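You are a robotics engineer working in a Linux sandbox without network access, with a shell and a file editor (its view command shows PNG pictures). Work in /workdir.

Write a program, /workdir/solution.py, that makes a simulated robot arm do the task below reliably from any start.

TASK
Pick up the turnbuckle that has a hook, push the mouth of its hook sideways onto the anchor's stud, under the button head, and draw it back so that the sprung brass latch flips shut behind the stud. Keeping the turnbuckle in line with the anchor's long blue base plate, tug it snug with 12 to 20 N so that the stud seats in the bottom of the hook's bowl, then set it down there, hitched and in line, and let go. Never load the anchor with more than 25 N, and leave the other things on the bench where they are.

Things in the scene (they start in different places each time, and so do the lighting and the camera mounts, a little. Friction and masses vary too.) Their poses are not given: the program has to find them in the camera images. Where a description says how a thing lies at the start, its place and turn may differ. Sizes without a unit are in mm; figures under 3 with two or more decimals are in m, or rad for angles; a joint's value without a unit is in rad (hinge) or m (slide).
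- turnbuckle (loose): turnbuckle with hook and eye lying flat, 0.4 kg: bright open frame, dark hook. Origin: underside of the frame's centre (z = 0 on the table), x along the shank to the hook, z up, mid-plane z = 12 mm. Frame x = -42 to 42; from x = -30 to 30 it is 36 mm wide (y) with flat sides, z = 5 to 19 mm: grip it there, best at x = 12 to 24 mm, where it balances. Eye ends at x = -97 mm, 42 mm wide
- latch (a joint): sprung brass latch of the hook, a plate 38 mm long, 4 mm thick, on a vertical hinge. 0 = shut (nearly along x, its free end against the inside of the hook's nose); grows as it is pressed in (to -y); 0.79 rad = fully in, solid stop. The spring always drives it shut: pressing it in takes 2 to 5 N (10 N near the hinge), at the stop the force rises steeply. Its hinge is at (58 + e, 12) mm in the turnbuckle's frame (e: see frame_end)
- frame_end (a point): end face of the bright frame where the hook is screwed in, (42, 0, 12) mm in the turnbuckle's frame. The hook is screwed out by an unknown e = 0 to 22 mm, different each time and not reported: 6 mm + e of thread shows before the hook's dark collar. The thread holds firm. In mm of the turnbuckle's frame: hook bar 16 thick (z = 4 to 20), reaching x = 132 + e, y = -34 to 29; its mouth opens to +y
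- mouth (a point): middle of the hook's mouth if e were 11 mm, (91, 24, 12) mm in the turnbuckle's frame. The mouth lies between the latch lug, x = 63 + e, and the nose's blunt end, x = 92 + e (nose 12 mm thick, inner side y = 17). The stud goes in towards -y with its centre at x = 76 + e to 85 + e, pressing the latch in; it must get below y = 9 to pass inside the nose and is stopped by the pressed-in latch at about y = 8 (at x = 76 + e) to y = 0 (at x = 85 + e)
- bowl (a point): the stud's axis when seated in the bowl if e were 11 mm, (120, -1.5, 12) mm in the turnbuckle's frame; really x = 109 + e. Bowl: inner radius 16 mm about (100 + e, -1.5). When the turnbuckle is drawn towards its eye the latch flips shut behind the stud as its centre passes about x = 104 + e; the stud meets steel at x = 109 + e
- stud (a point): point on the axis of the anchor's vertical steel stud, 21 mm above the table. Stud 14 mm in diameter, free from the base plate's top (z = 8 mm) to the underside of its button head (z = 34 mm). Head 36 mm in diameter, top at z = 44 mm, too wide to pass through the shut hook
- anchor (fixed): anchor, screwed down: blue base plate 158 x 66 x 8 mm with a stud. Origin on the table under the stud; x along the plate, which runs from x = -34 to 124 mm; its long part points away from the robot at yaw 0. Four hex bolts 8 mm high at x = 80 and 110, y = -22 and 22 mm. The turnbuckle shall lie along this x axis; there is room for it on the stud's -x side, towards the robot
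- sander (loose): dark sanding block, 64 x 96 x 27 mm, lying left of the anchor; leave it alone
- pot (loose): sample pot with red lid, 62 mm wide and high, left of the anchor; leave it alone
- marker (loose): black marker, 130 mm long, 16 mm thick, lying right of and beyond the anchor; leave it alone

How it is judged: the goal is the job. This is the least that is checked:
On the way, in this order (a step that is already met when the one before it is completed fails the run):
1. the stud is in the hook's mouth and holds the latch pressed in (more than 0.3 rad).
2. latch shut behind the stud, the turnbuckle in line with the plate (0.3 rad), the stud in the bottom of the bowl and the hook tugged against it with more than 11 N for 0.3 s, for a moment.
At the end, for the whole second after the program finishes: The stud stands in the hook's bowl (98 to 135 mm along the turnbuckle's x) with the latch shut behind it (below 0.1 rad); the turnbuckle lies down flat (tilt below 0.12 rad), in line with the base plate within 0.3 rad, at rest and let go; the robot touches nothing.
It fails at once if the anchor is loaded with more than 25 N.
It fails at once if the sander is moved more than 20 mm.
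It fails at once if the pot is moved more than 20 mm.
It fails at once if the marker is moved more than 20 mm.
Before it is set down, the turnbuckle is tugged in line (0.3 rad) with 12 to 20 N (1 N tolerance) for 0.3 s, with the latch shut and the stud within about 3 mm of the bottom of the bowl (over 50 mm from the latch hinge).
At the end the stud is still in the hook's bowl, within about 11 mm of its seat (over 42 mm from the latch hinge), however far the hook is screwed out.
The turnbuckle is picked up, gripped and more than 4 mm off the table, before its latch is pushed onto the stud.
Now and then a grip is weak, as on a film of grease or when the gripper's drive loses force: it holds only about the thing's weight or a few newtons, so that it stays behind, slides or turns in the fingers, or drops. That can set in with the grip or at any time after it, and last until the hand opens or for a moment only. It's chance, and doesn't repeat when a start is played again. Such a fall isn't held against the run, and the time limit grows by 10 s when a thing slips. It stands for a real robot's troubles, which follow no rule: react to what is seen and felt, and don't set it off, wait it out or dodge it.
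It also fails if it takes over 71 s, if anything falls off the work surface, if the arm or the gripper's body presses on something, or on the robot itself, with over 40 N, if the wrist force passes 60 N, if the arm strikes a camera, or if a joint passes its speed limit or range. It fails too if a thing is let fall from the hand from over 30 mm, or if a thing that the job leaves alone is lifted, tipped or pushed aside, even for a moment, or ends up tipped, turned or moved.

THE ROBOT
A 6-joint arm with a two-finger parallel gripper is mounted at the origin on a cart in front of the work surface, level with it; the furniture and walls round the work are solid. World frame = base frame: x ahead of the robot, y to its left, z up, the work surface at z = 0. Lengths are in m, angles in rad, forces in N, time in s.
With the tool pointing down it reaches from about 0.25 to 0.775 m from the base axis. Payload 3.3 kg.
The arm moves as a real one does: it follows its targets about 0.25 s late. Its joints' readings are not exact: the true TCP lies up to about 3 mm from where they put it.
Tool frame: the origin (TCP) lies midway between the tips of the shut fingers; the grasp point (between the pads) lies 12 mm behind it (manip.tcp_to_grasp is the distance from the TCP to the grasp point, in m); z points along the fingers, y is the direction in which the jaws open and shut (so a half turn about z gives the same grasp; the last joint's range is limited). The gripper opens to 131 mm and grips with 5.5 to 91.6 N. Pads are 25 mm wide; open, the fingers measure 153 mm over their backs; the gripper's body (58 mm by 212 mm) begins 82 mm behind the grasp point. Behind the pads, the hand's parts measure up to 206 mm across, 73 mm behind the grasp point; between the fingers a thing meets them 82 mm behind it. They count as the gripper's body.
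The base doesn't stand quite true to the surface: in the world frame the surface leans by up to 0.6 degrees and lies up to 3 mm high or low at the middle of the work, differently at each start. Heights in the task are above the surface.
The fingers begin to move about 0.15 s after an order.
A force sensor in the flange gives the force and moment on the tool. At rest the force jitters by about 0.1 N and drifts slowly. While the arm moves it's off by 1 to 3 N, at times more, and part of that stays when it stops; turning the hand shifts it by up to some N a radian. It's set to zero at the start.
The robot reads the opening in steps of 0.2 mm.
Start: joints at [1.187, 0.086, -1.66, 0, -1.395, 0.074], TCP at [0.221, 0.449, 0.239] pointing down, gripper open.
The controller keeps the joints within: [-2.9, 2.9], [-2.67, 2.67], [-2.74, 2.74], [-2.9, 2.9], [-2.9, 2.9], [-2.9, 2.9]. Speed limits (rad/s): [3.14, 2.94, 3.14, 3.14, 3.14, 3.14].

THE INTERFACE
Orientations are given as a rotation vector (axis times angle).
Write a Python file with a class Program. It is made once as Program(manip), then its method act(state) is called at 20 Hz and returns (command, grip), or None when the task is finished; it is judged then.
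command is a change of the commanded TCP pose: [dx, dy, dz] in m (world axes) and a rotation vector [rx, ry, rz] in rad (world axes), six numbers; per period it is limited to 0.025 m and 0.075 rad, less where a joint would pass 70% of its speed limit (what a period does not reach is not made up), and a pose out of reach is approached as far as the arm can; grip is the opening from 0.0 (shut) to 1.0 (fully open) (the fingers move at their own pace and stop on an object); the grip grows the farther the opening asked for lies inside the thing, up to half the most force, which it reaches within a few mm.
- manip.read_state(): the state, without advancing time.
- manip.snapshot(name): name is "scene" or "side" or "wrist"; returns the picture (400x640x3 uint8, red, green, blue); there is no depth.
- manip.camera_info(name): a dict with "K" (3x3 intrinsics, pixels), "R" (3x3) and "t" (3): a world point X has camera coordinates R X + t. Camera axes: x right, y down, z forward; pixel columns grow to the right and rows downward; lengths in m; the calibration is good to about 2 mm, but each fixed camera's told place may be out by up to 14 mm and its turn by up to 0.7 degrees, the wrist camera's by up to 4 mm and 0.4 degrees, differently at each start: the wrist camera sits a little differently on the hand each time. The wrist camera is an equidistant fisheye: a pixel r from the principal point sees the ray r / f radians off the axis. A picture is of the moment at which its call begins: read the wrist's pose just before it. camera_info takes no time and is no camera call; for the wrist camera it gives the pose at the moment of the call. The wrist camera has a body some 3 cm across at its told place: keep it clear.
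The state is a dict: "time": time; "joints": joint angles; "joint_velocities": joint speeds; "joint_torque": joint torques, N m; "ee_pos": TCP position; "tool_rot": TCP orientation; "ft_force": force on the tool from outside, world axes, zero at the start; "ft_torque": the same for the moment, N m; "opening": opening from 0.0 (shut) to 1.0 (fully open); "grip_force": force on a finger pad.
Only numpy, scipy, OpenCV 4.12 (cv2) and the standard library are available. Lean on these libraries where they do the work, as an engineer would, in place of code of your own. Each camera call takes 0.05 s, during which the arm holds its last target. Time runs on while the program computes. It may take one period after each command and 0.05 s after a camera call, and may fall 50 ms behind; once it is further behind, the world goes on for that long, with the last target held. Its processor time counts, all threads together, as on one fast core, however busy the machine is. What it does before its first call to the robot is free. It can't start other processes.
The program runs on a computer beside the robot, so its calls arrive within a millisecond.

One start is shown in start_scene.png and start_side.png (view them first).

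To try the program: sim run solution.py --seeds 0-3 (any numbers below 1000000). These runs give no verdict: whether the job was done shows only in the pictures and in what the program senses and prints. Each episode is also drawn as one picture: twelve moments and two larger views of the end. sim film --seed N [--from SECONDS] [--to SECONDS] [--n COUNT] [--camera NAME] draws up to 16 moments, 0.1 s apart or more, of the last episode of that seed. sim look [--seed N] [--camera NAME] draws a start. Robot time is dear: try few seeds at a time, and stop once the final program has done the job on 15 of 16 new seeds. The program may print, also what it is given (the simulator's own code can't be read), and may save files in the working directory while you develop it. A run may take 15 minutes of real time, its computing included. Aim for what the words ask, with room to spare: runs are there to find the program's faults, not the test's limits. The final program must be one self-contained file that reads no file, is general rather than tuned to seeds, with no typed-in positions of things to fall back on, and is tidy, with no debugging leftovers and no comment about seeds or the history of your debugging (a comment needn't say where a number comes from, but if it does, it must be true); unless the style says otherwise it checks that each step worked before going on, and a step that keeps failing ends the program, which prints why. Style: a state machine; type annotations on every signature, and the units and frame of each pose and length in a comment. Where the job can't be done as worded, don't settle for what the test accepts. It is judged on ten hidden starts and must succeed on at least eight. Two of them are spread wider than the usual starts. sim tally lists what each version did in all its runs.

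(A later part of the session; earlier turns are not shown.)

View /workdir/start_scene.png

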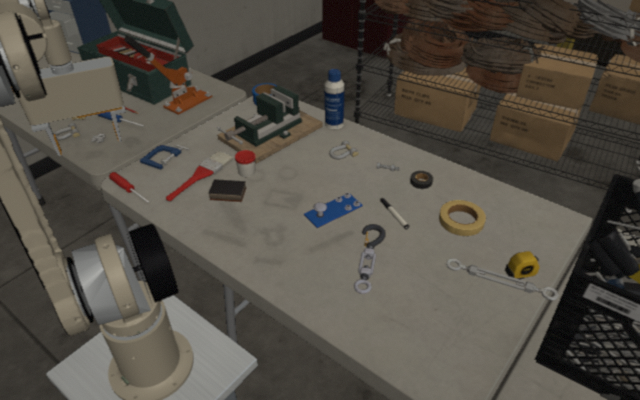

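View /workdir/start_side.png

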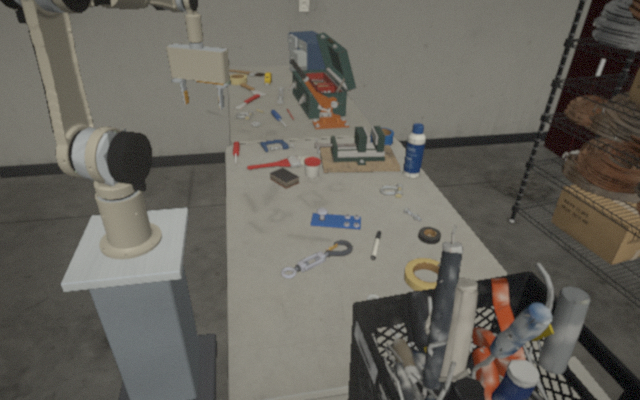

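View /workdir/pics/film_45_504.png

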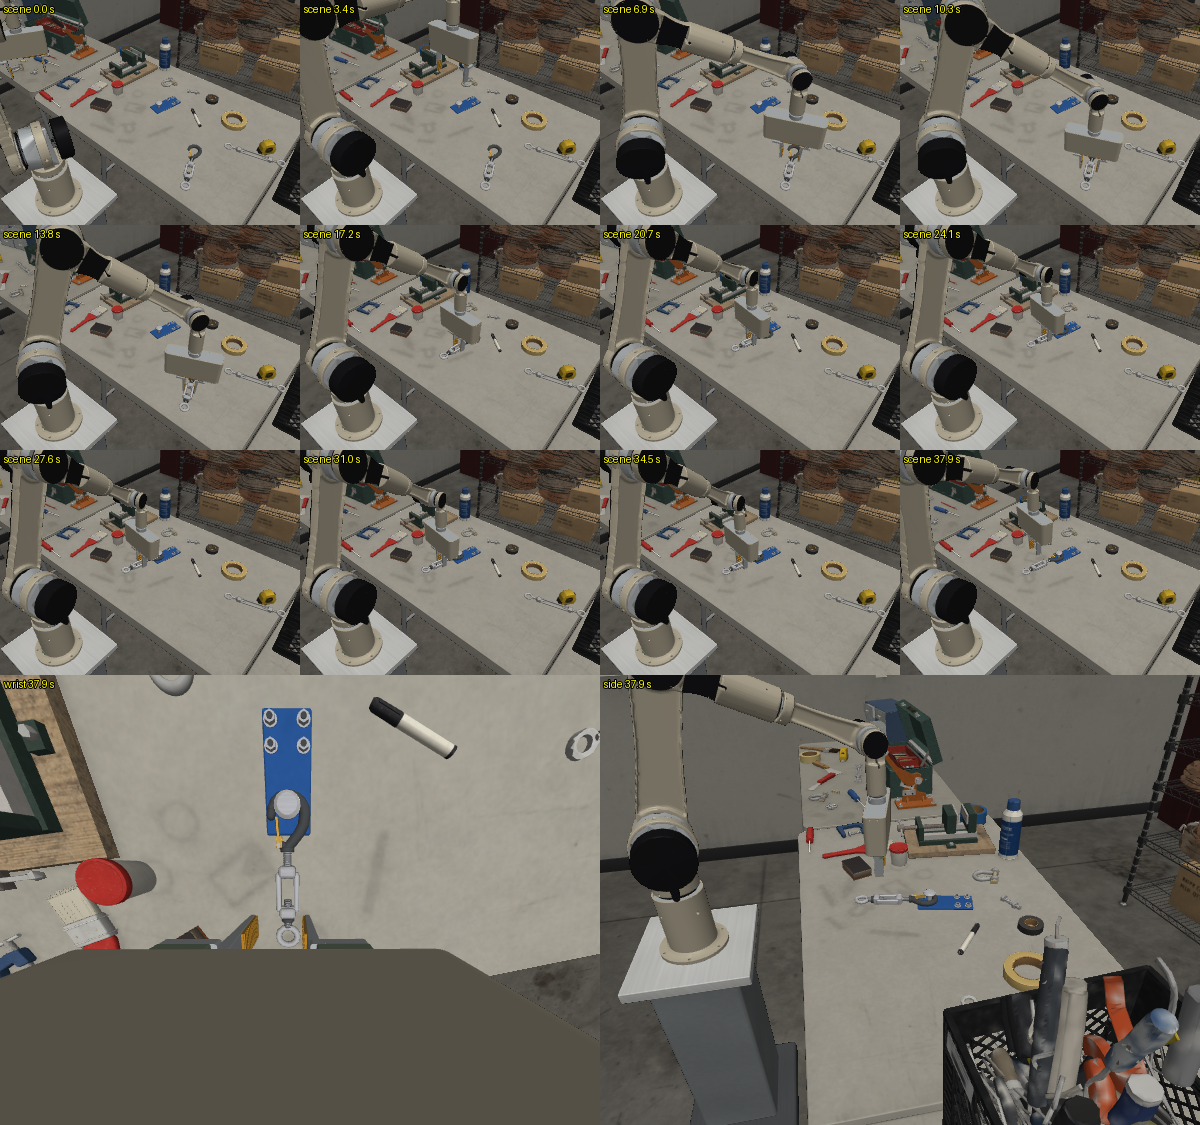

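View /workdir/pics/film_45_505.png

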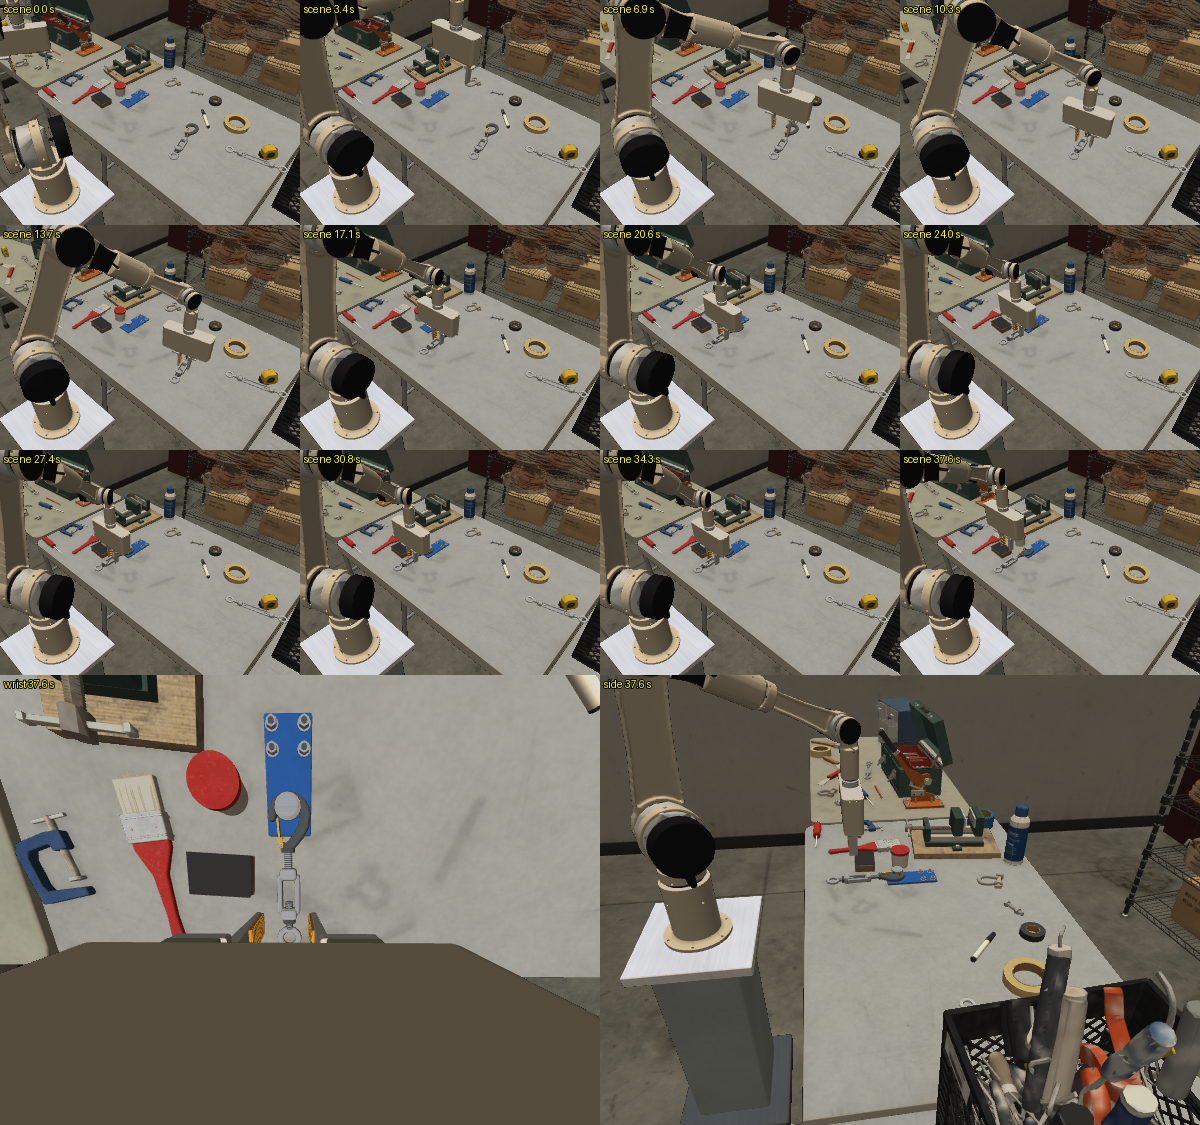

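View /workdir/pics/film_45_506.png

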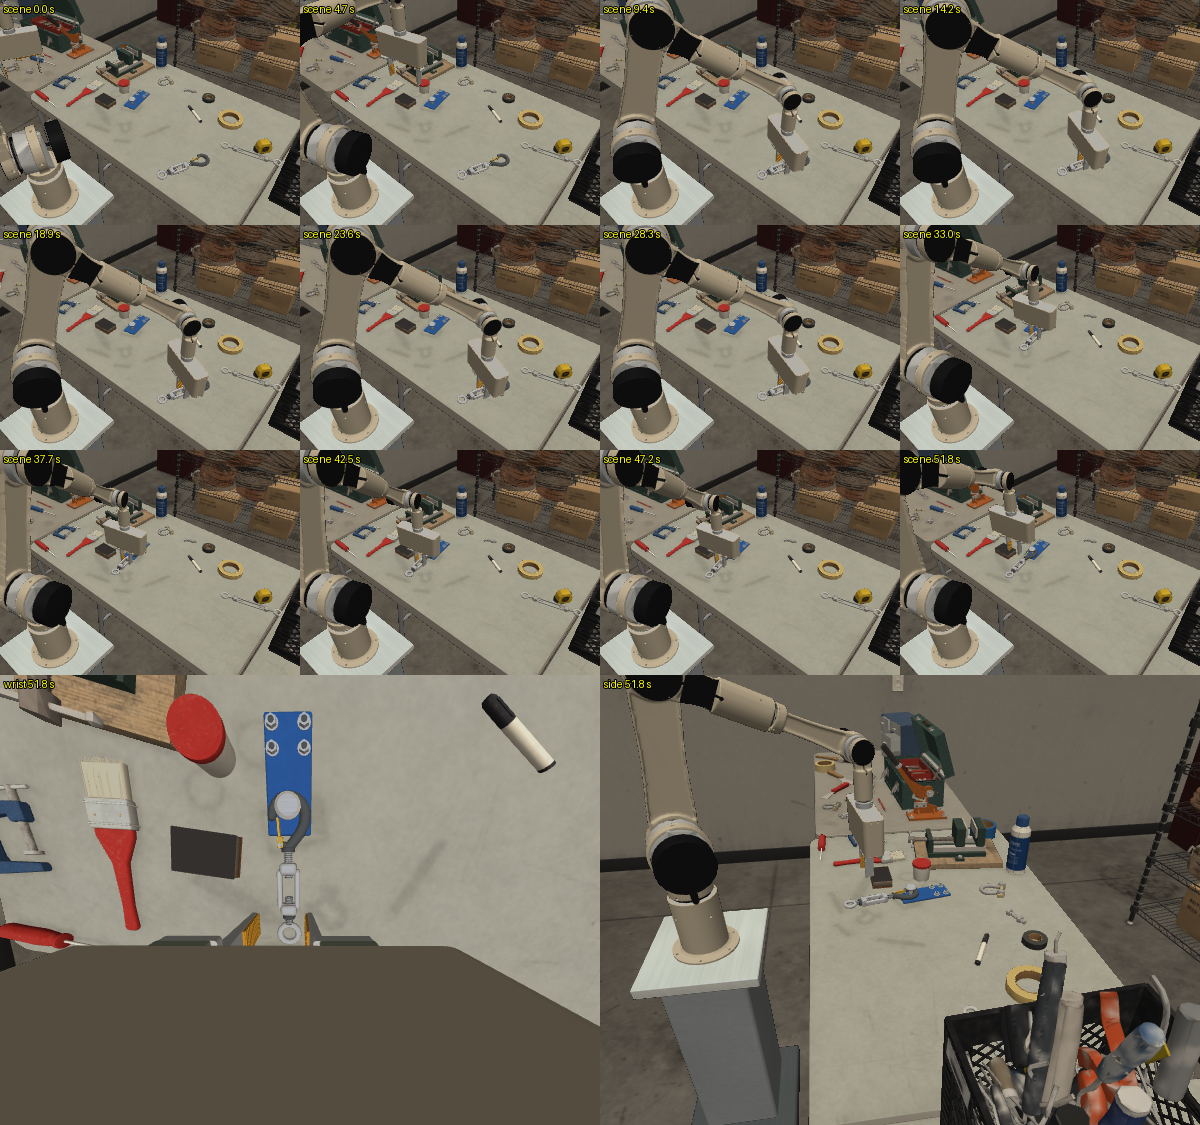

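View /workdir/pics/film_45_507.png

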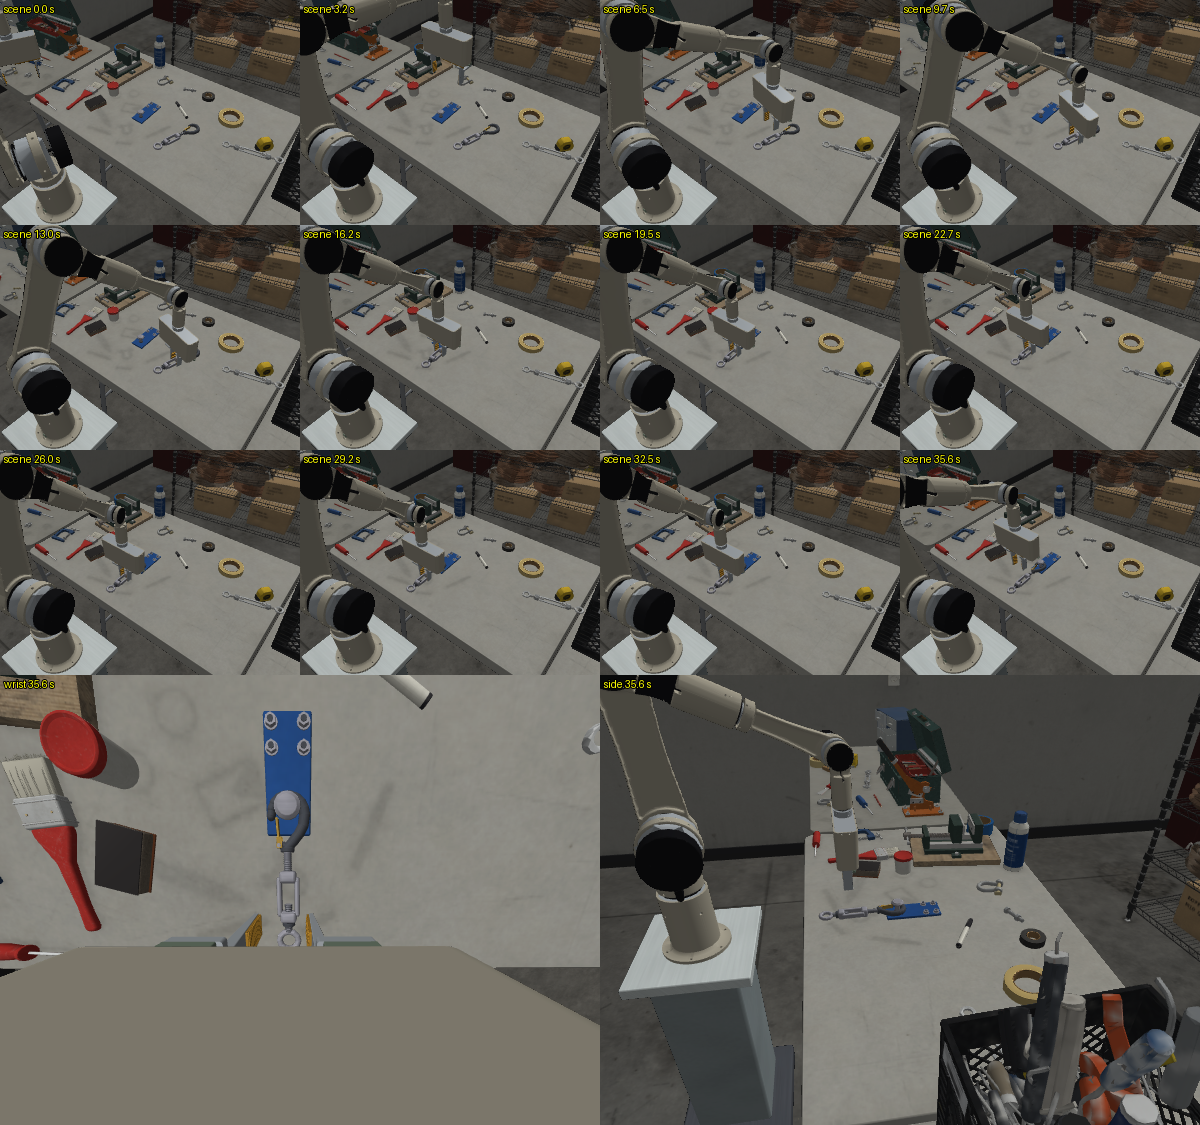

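```bash
cd /workdir && sim run solution.py --seeds 508-511
```

```text
seed 508: ran (35.84 s, 0.34 s of it while the program computed)
  peaks (forces smoothed over 0.04 s; joint_speed as a share of its limit): {'wrist_N': 17.29, 'joint_speed': 0.33}
  printed:
      6.9 s  hooking on at +0.00 rad and tugging at +0.00 rad to the base plate, at least 12 mm clear of other things
     28.3 s  tugged snug with 15.4 N
     34.5 s  done: latched, the stud 1.4 mm from its seat, -0.00 rad to the base plate
seed 509: ran (35.77 s, 0.27 s of it while the program computed)
  peaks (forces smoothed over 0.04 s; joint_speed as a share of its limit): {'wrist_N': 16.95, 'joint_speed': 0.3}
  printed:
      6.8 s  hooking on at +0.00 rad and tugging at +0.00 rad to the base plate, at least 12 mm clear of other things
     28.6 s  tugged snug with 15.1 N
     34.4 s  done: latched, the stud 1.3 mm from its seat, -0.00 rad to the base plate
seed 510: ran (46.12 s, 0.27 s of it while the program computed)
  peaks (forces smoothed over 0.04 s; joint_speed as a share of its limit): {'wrist_N': 16.71, 'joint_speed': 0.38}
  printed:
      6.7 s  hooking on at +0.00 rad and tugging at +0.00 rad to the base plate, at least 12 mm clear of other things
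     12.6 s  LIFT failed: the hook has slipped 7 mm in the fingers
     38.7 s  tugged snug with 14.9 N
     44.8 s  done: latched, the stud 1.6 mm from its seat, +0.00 rad to the base plate
seed 511: ran (34.86 s, 0.26 s of it while the program computed)
  peaks (forces smoothed over 0.04 s; joint_speed as a share of its limit): {'wrist_N': 16.48, 'joint_speed': 0.3}
  printed:
      6.7 s  hooking on at +0.00 rad and tugging at +0.00 rad to the base plate, at least 12 mm clear of other things
     28.0 s  tugged snug with 15.0 N
     33.5 s  done: latched, the stud 1.5 mm from its seat, -0.00 rad to the base plate
seed 508 drawn, picture: /workdir/pics/film_49_508.png
seed 509 drawn, picture: /workdir/pics/film_49_509.png
seed 510 drawn, picture: /workdir/pics/film_49_510.png
seed 511 drawn, picture: /workdir/pics/film_49_511.png
4 run
```

View /workdir/pics/film_49_508.png

View /workdir/pics/film_49_509.png

View /workdir/pics/film_49_510.png

View /workdir/pics/film_49_511.png

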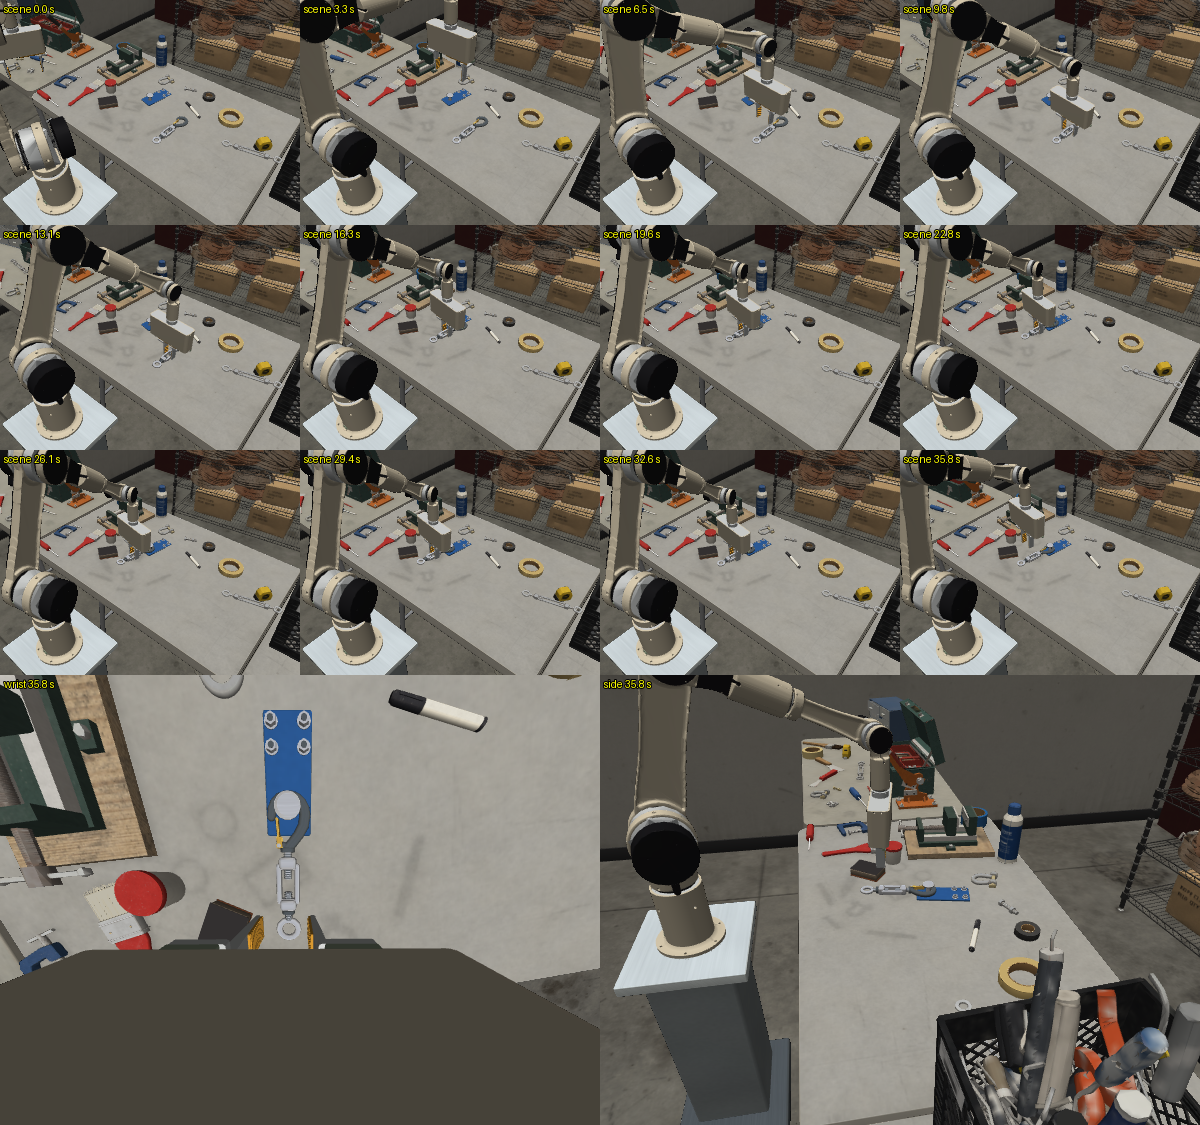

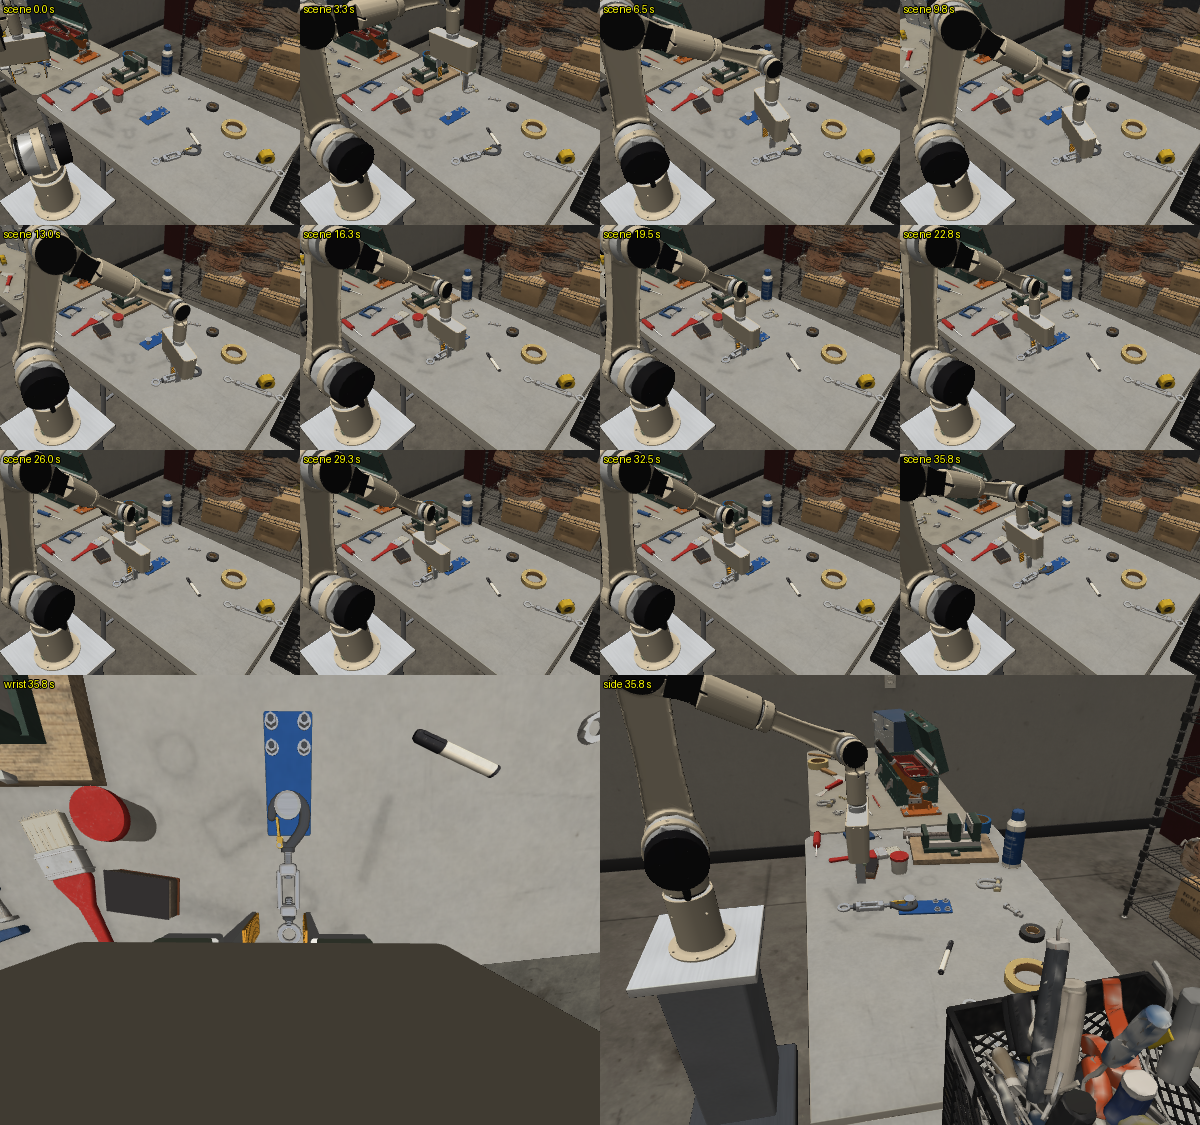

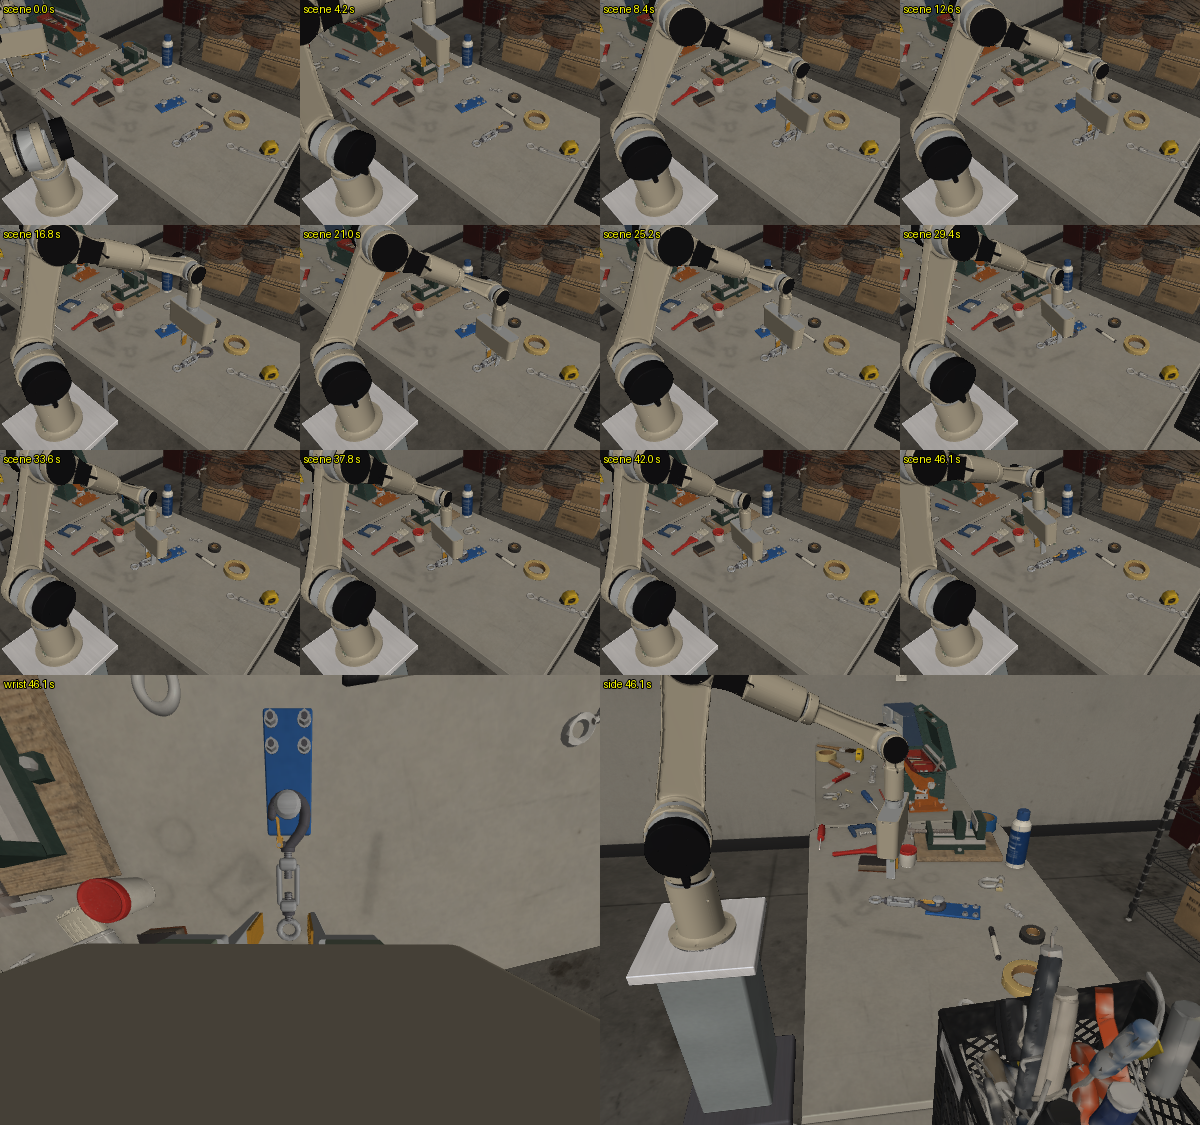

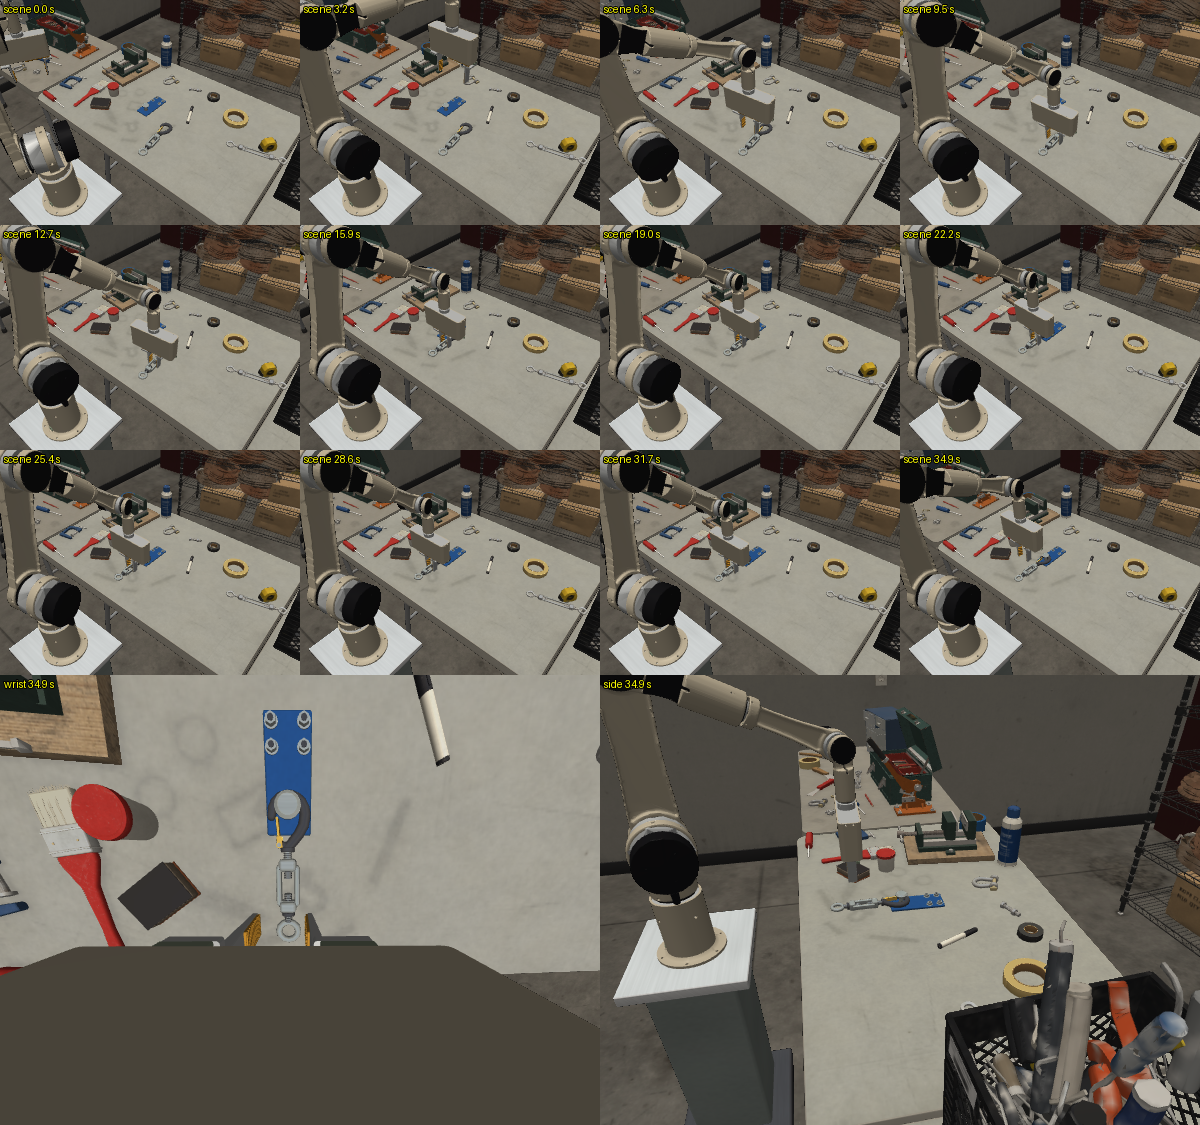

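```bash
cd /workdir && sim run solution.py --seeds 512-515
```

```bash
cd /workdir && cat > fd.py <<'E'
import sys,glob,cv2,numpy as np
rows=[]
for s in sys.argv[1:]:
    im=cv2.imread(sorted(glob.glob(f'pics/film_*_{s}.png'))[-1])
    a=im[0:225,0:300]; b=im[450:675,900:1200]
    c=np.s_[70:175,80:230]
    d=np.clip(cv2.absdiff(a,b).astype(int)*4,0,255).astype(np.uint8)
    r=np.hstack([cv2.resize(x[c],None,fx=2,fy=2,interpolation=cv2.INTER_CUBIC) for x in (a,d)])
    cv2.putText(r,s,(4,200),0,0.6,(0,255,255),2); rows.append(r)
if len(rows)%2: rows.append(rows[0]*0)
cv2.imwrite('m.png',np.vstack([np.hstack(rows[i:i+2]) for i in range(0,len(rows),2)]))
E
python3 fd.py 504 505 506 507 508 509 510 511 512 513 514 515
```

```text
seed 512: ran (35.74 s, 0.24 s of it while the program computed)
  peaks (forces smoothed over 0.04 s; joint_speed as a share of its limit): {'wrist_N': 17.18, 'joint_speed': 0.3}
  printed:
      6.4 s  hooking on at +0.00 rad and tugging at +0.00 rad to the base plate, at least 12 mm clear of other things
     28.7 s  tugged snug with 15.3 N
     34.4 s  done: latched, the stud 1.4 mm from its seat, +0.00 rad to the base plate
seed 513: ran (36.73 s, 0.23 s of it while the program computed)
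  peaks (forces smoothed over 0.04 s; joint_speed as a share of its limit): {'wrist_N': 17.07, 'joint_speed': 0.4}
  printed:
      6.5 s  hooking on at +0.00 rad and tugging at +0.00 rad to the base plate, at least 12 mm clear of other things
     29.6 s  tugged snug with 15.7 N
     35.4 s  done: latched, the stud 1.3 mm from its seat, -0.00 rad to the base plate
seed 514: ran (52.29 s, 0.24 s of it while the program computed)
  peaks (forces smoothed over 0.04 s; joint_speed as a share of its limit): {'wrist_N': 16.92, 'joint_speed': 0.3}
  printed:
      7.0 s  hooking on at +0.00 rad and tugging at +0.00 rad to the base plate, at least 12 mm clear of other things
     15.1 s  CARRY failed: the hook has slipped 9 mm in the fingers
     45.1 s  tugged snug with 15.4 N
     50.9 s  done: latched, the stud 1.1 mm from its seat, -0.00 rad to the base plate
seed 515: ran (35.21 s, 0.26 s of it while the program computed)
  peaks (forces smoothed over 0.04 s; joint_speed as a share of its limit): {'wrist_N': 16.96, 'joint_speed': 0.3}
  printed:
      6.3 s  hooking on at +0.00 rad and tugging at +0.00 rad to the base plate, at least 12 mm clear of other things
     28.0 s  tugged snug with 15.4 N
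     33.9 s  done: latched, the stud 1.6 mm from its seat, +0.00 rad to the base plate
seed 512 drawn, picture: /workdir/pics/film_53_512.png
seed 513 drawn, picture: /workdir/pics/film_53_513.png
seed 514 drawn, picture: /workdir/pics/film_53_514.png
seed 515 drawn, picture: /workdir/pics/film_53_515.png
4 run
```

View /workdir/m.png

View /workdir/pics/film_53_514.png

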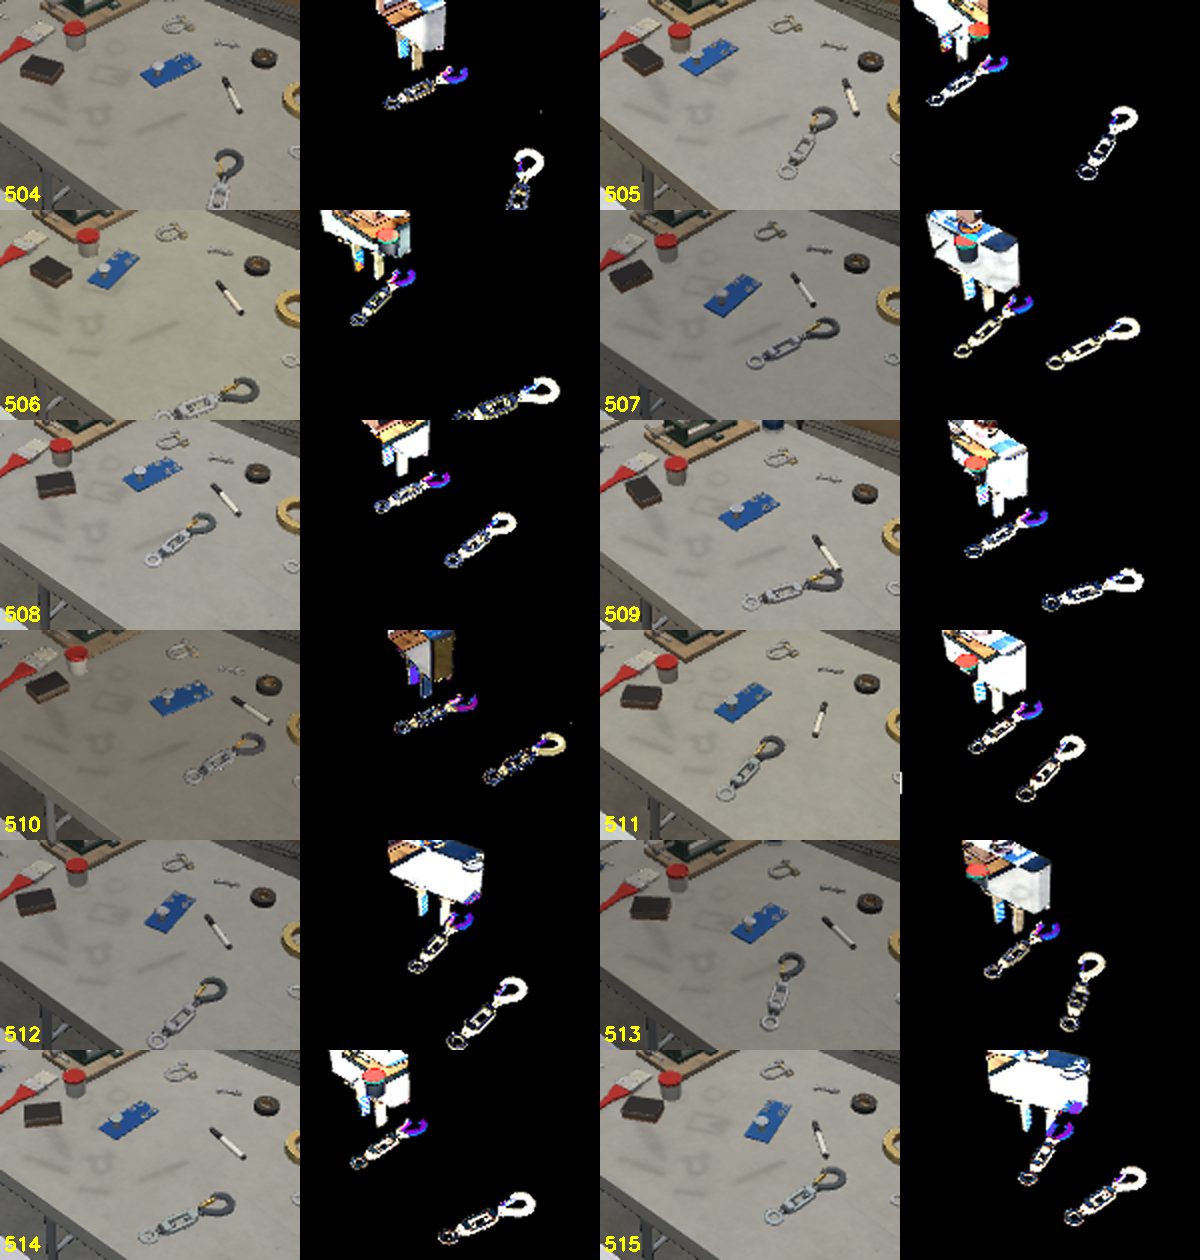

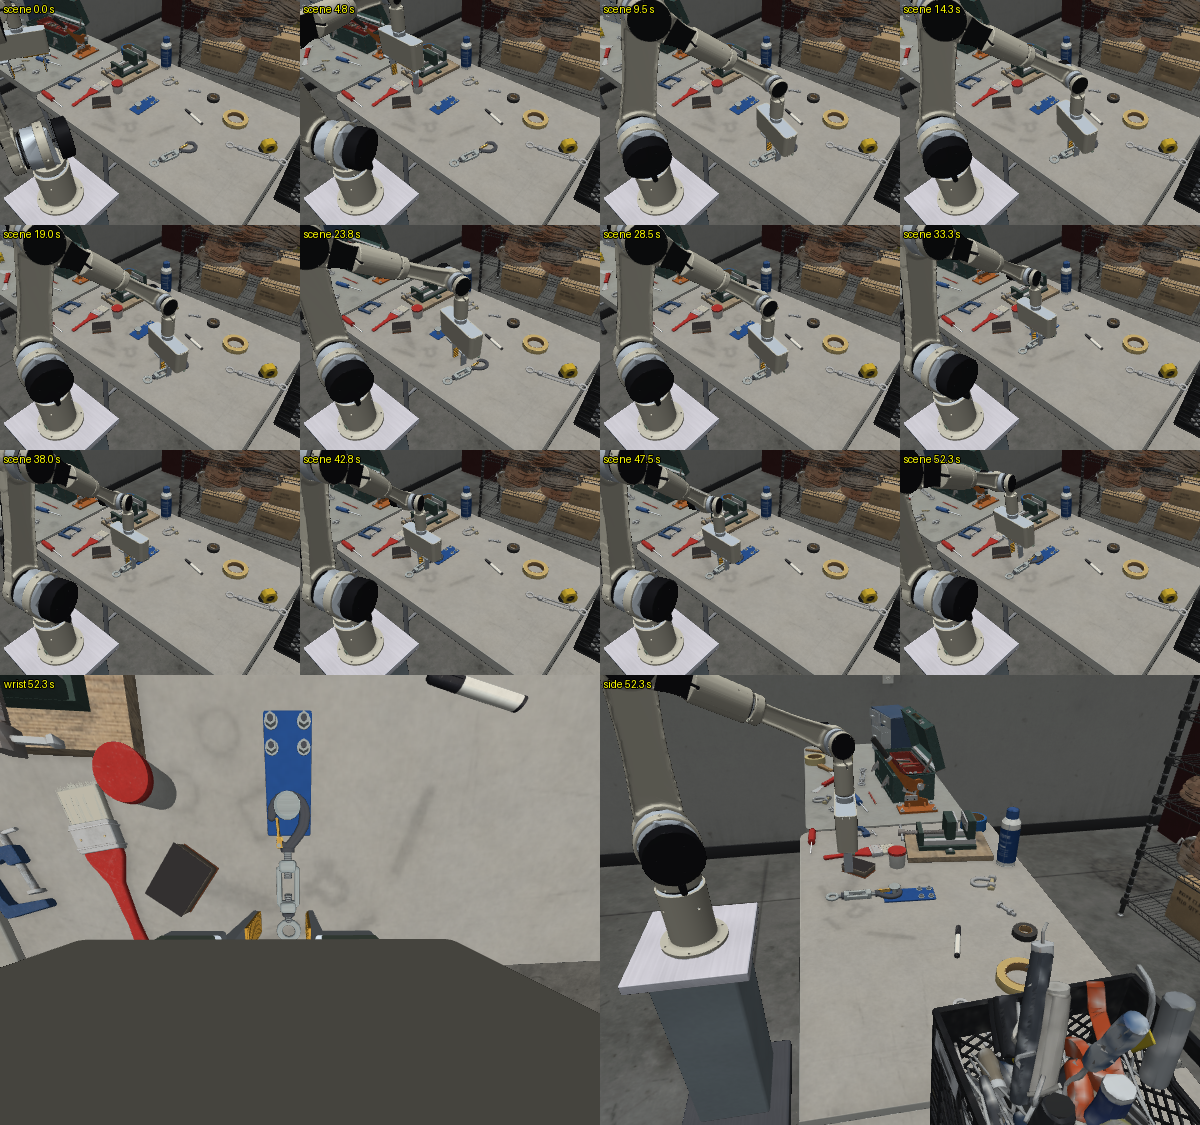

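```bash
cd /workdir && sim run solution.py --seeds 516-519 && python3 fd.py 516 517 518 519 && python3 - <<'E'
import glob,cv2,numpy as np
t=[]
for s in (512,513,515,516,517,518,519):
    im=cv2.imread(sorted(glob.glob(f'/workdir/pics/film_*_{s}.png'))[-1])
    c=im[675:975,50:450].copy(); cv2.putText(c,str(s),(4,290),0,0.7,(0,255,255),2); t.append(c)
t+= [t[0]*0]*2
cv2.imwrite('/workdir/ends.png',np.vstack([np.hstack(t[i:i+3]) for i in (0,3,6)]))
E
```

```text
seed 516: ran (38.23 s, 0.28 s of it while the program computed)
  peaks (forces smoothed over 0.04 s; joint_speed as a share of its limit): {'wrist_N': 17.11, 'joint_speed': 0.37}
  printed:
      7.5 s  hooking on at +0.00 rad and tugging at +0.00 rad to the base plate, at least 12 mm clear of other things
     30.8 s  tugged snug with 15.5 N
     36.9 s  done: latched, the stud 1.4 mm from its seat, -0.00 rad to the base plate
seed 517: ran (35.92 s, 0.27 s of it while the program computed)
  peaks (forces smoothed over 0.04 s; joint_speed as a share of its limit): {'wrist_N': 17.57, 'joint_speed': 0.35}
  printed:
      6.9 s  hooking on at +0.00 rad and tugging at +0.00 rad to the base plate, at least 12 mm clear of other things
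     29.0 s  tugged snug with 15.3 N
     34.6 s  done: latched, the stud 1.5 mm from its seat, -0.00 rad to the base plate
seed 518: ran (36.2 s, 0.25 s of it while the program computed)
  peaks (forces smoothed over 0.04 s; joint_speed as a share of its limit): {'wrist_N': 17.28, 'joint_speed': 0.4}
  printed:
      7.2 s  hooking on at +0.00 rad and tugging at +0.00 rad to the base plate, at least 12 mm clear of other things
     28.8 s  tugged snug with 15.3 N
     34.9 s  done: latched, the stud 1.3 mm from its seat, -0.01 rad to the base plate
seed 519: ran (36.49 s, 0.24 s of it while the program computed)
  peaks (forces smoothed over 0.04 s; joint_speed as a share of its limit): {'wrist_N': 16.96, 'joint_speed': 0.48}
  printed:
      8.2 s  hooking on at +0.00 rad and tugging at +0.00 rad to the base plate, at least 12 mm clear of other things
     29.8 s  tugged snug with 15.3 N
     35.1 s  done: latched, the stud 1.8 mm from its seat, +0.01 rad to the base plate
seed 516 drawn, picture: /workdir/pics/film_57_516.png
seed 517 drawn, picture: /workdir/pics/film_57_517.png
seed 518 drawn, picture: /workdir/pics/film_57_518.png
seed 519 drawn, picture: /workdir/pics/film_57_519.png
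4 run
```

View /workdir/m.png

View /workdir/ends.png

```bash
cd /workdir && sim tally; cmp solution.py final_v2.py && echo same; grep -nE "open\(|np\.(load|save)|seed|debug|TODO|imwrite" solution.py; python3 -m py_compile solution.py && echo ok
```

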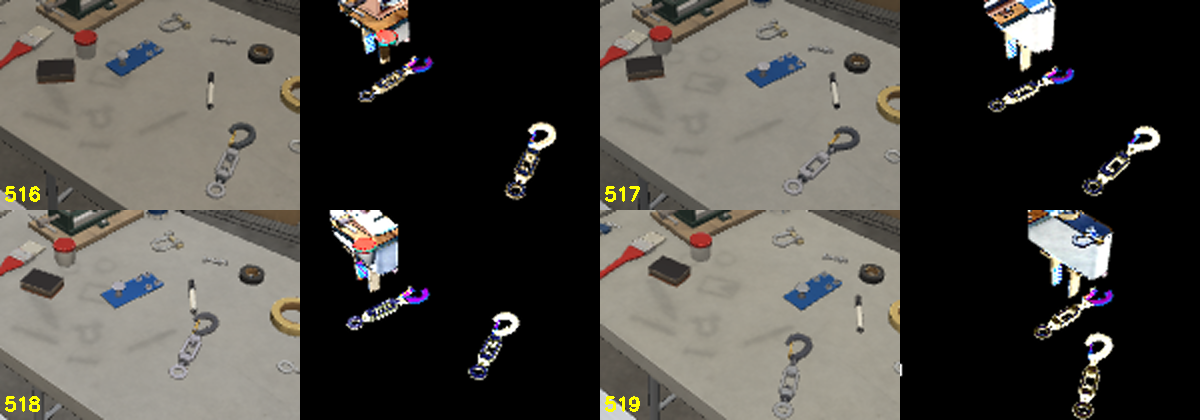

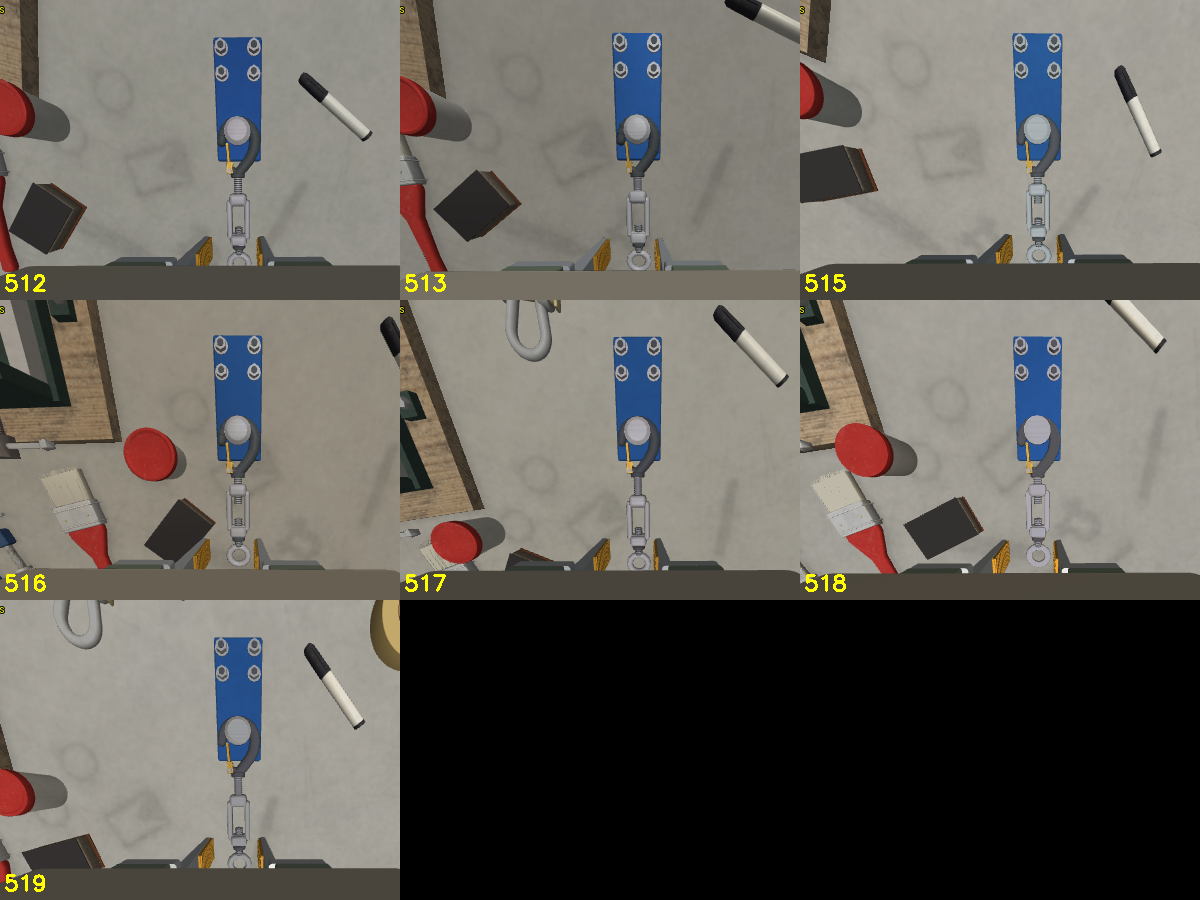

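```text
versions 1-9: 12 runs
version 10, f3.py: 1 runs, on seeds 8; peak wrist force 17 N, highest fall 15 mm, largest shift of a thing to be left alone 0 mm
version 11, f1.py: 1 runs, on seeds 10; peak wrist force 17 N, highest fall 2 mm, largest shift of a thing to be left alone 0 mm
version 12, f2.py: 1 runs, on seeds 11; peak wrist force 17 N, highest fall 0 mm, largest shift of a thing to be left alone 0 mm
version 13, dev.py: 4 runs, on seeds 20-23; peak wrist force 18 N, highest fall 0 mm, largest shift of a thing to be left alone 50 mm
version 14, dev.py: 4 runs, on seeds 103,109,119,142; peak wrist force 40 N, highest fall 0 mm, largest shift of a thing to be left alone 46 mm
version 15, dev.py: 4 runs, on seeds 103,109,119,145; peak wrist force 17 N, highest fall 0 mm, largest shift of a thing to be left alone 0 mm
version 16, dev.py: 4 runs, on seeds 125,173-174,305; peak wrist force 17 N, highest fall 0 mm, largest shift of a thing to be left alone 0 mm
version 17, dev.py: 4 runs, on seeds 111,117,139,192; peak wrist force 17 N, highest fall 0 mm, largest shift of a thing to be left alone 0 mm
version 18, solution.py: 4 runs, on seeds 500-503; peak wrist force 61 N, highest fall 0 mm, largest shift of a thing to be left alone 0 mm
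version 19, f1.py: 1 runs, on seeds 503; peak wrist force 18 N, highest fall 0 mm, largest shift of a thing to be left alone 0 mm
version 20, f2.py: 1 runs, on seeds 502; peak wrist force 30 N, highest fall 2 mm, largest shift of a thing to be left alone 0 mm
version 21, solution.py as it stands: 16 runs, on seeds 504-519; peak wrist force 18 N, highest fall 0 mm, largest shift of a thing to be left alone 0 mm
same
ok
```

```bash
cd /workdir && ls pics | grep -E "_2[0-3]\.png"; python3 fd.py 20 21 22 23; sim tally --help 2>&1 | head
```

View /workdir/m.png

```text
film_19_20.png
film_19_21.png
film_19_22.png
film_19_23.png
look_20.png
look_21.png
look_22.png
look_23.png
usage: sim tally [-h] [program]

positional arguments:
  program

options:
  -h, --help  show this help message and exit
```

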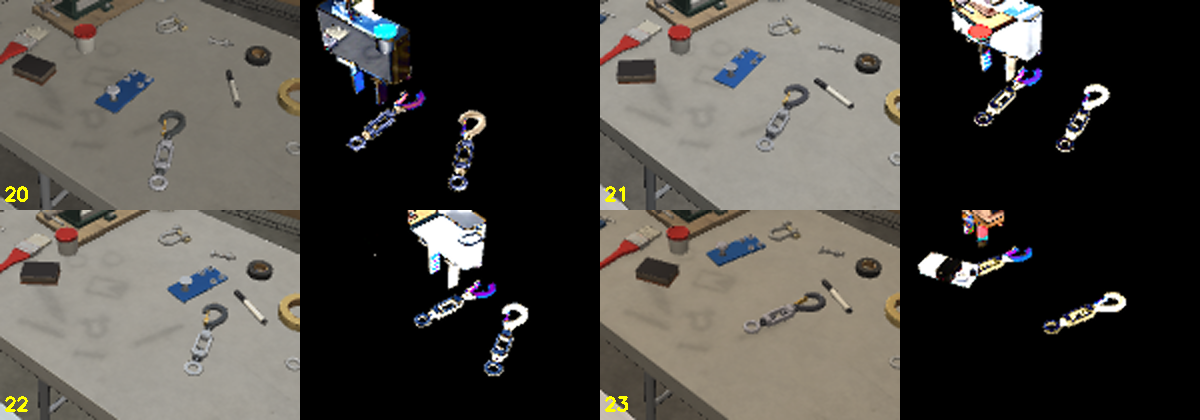

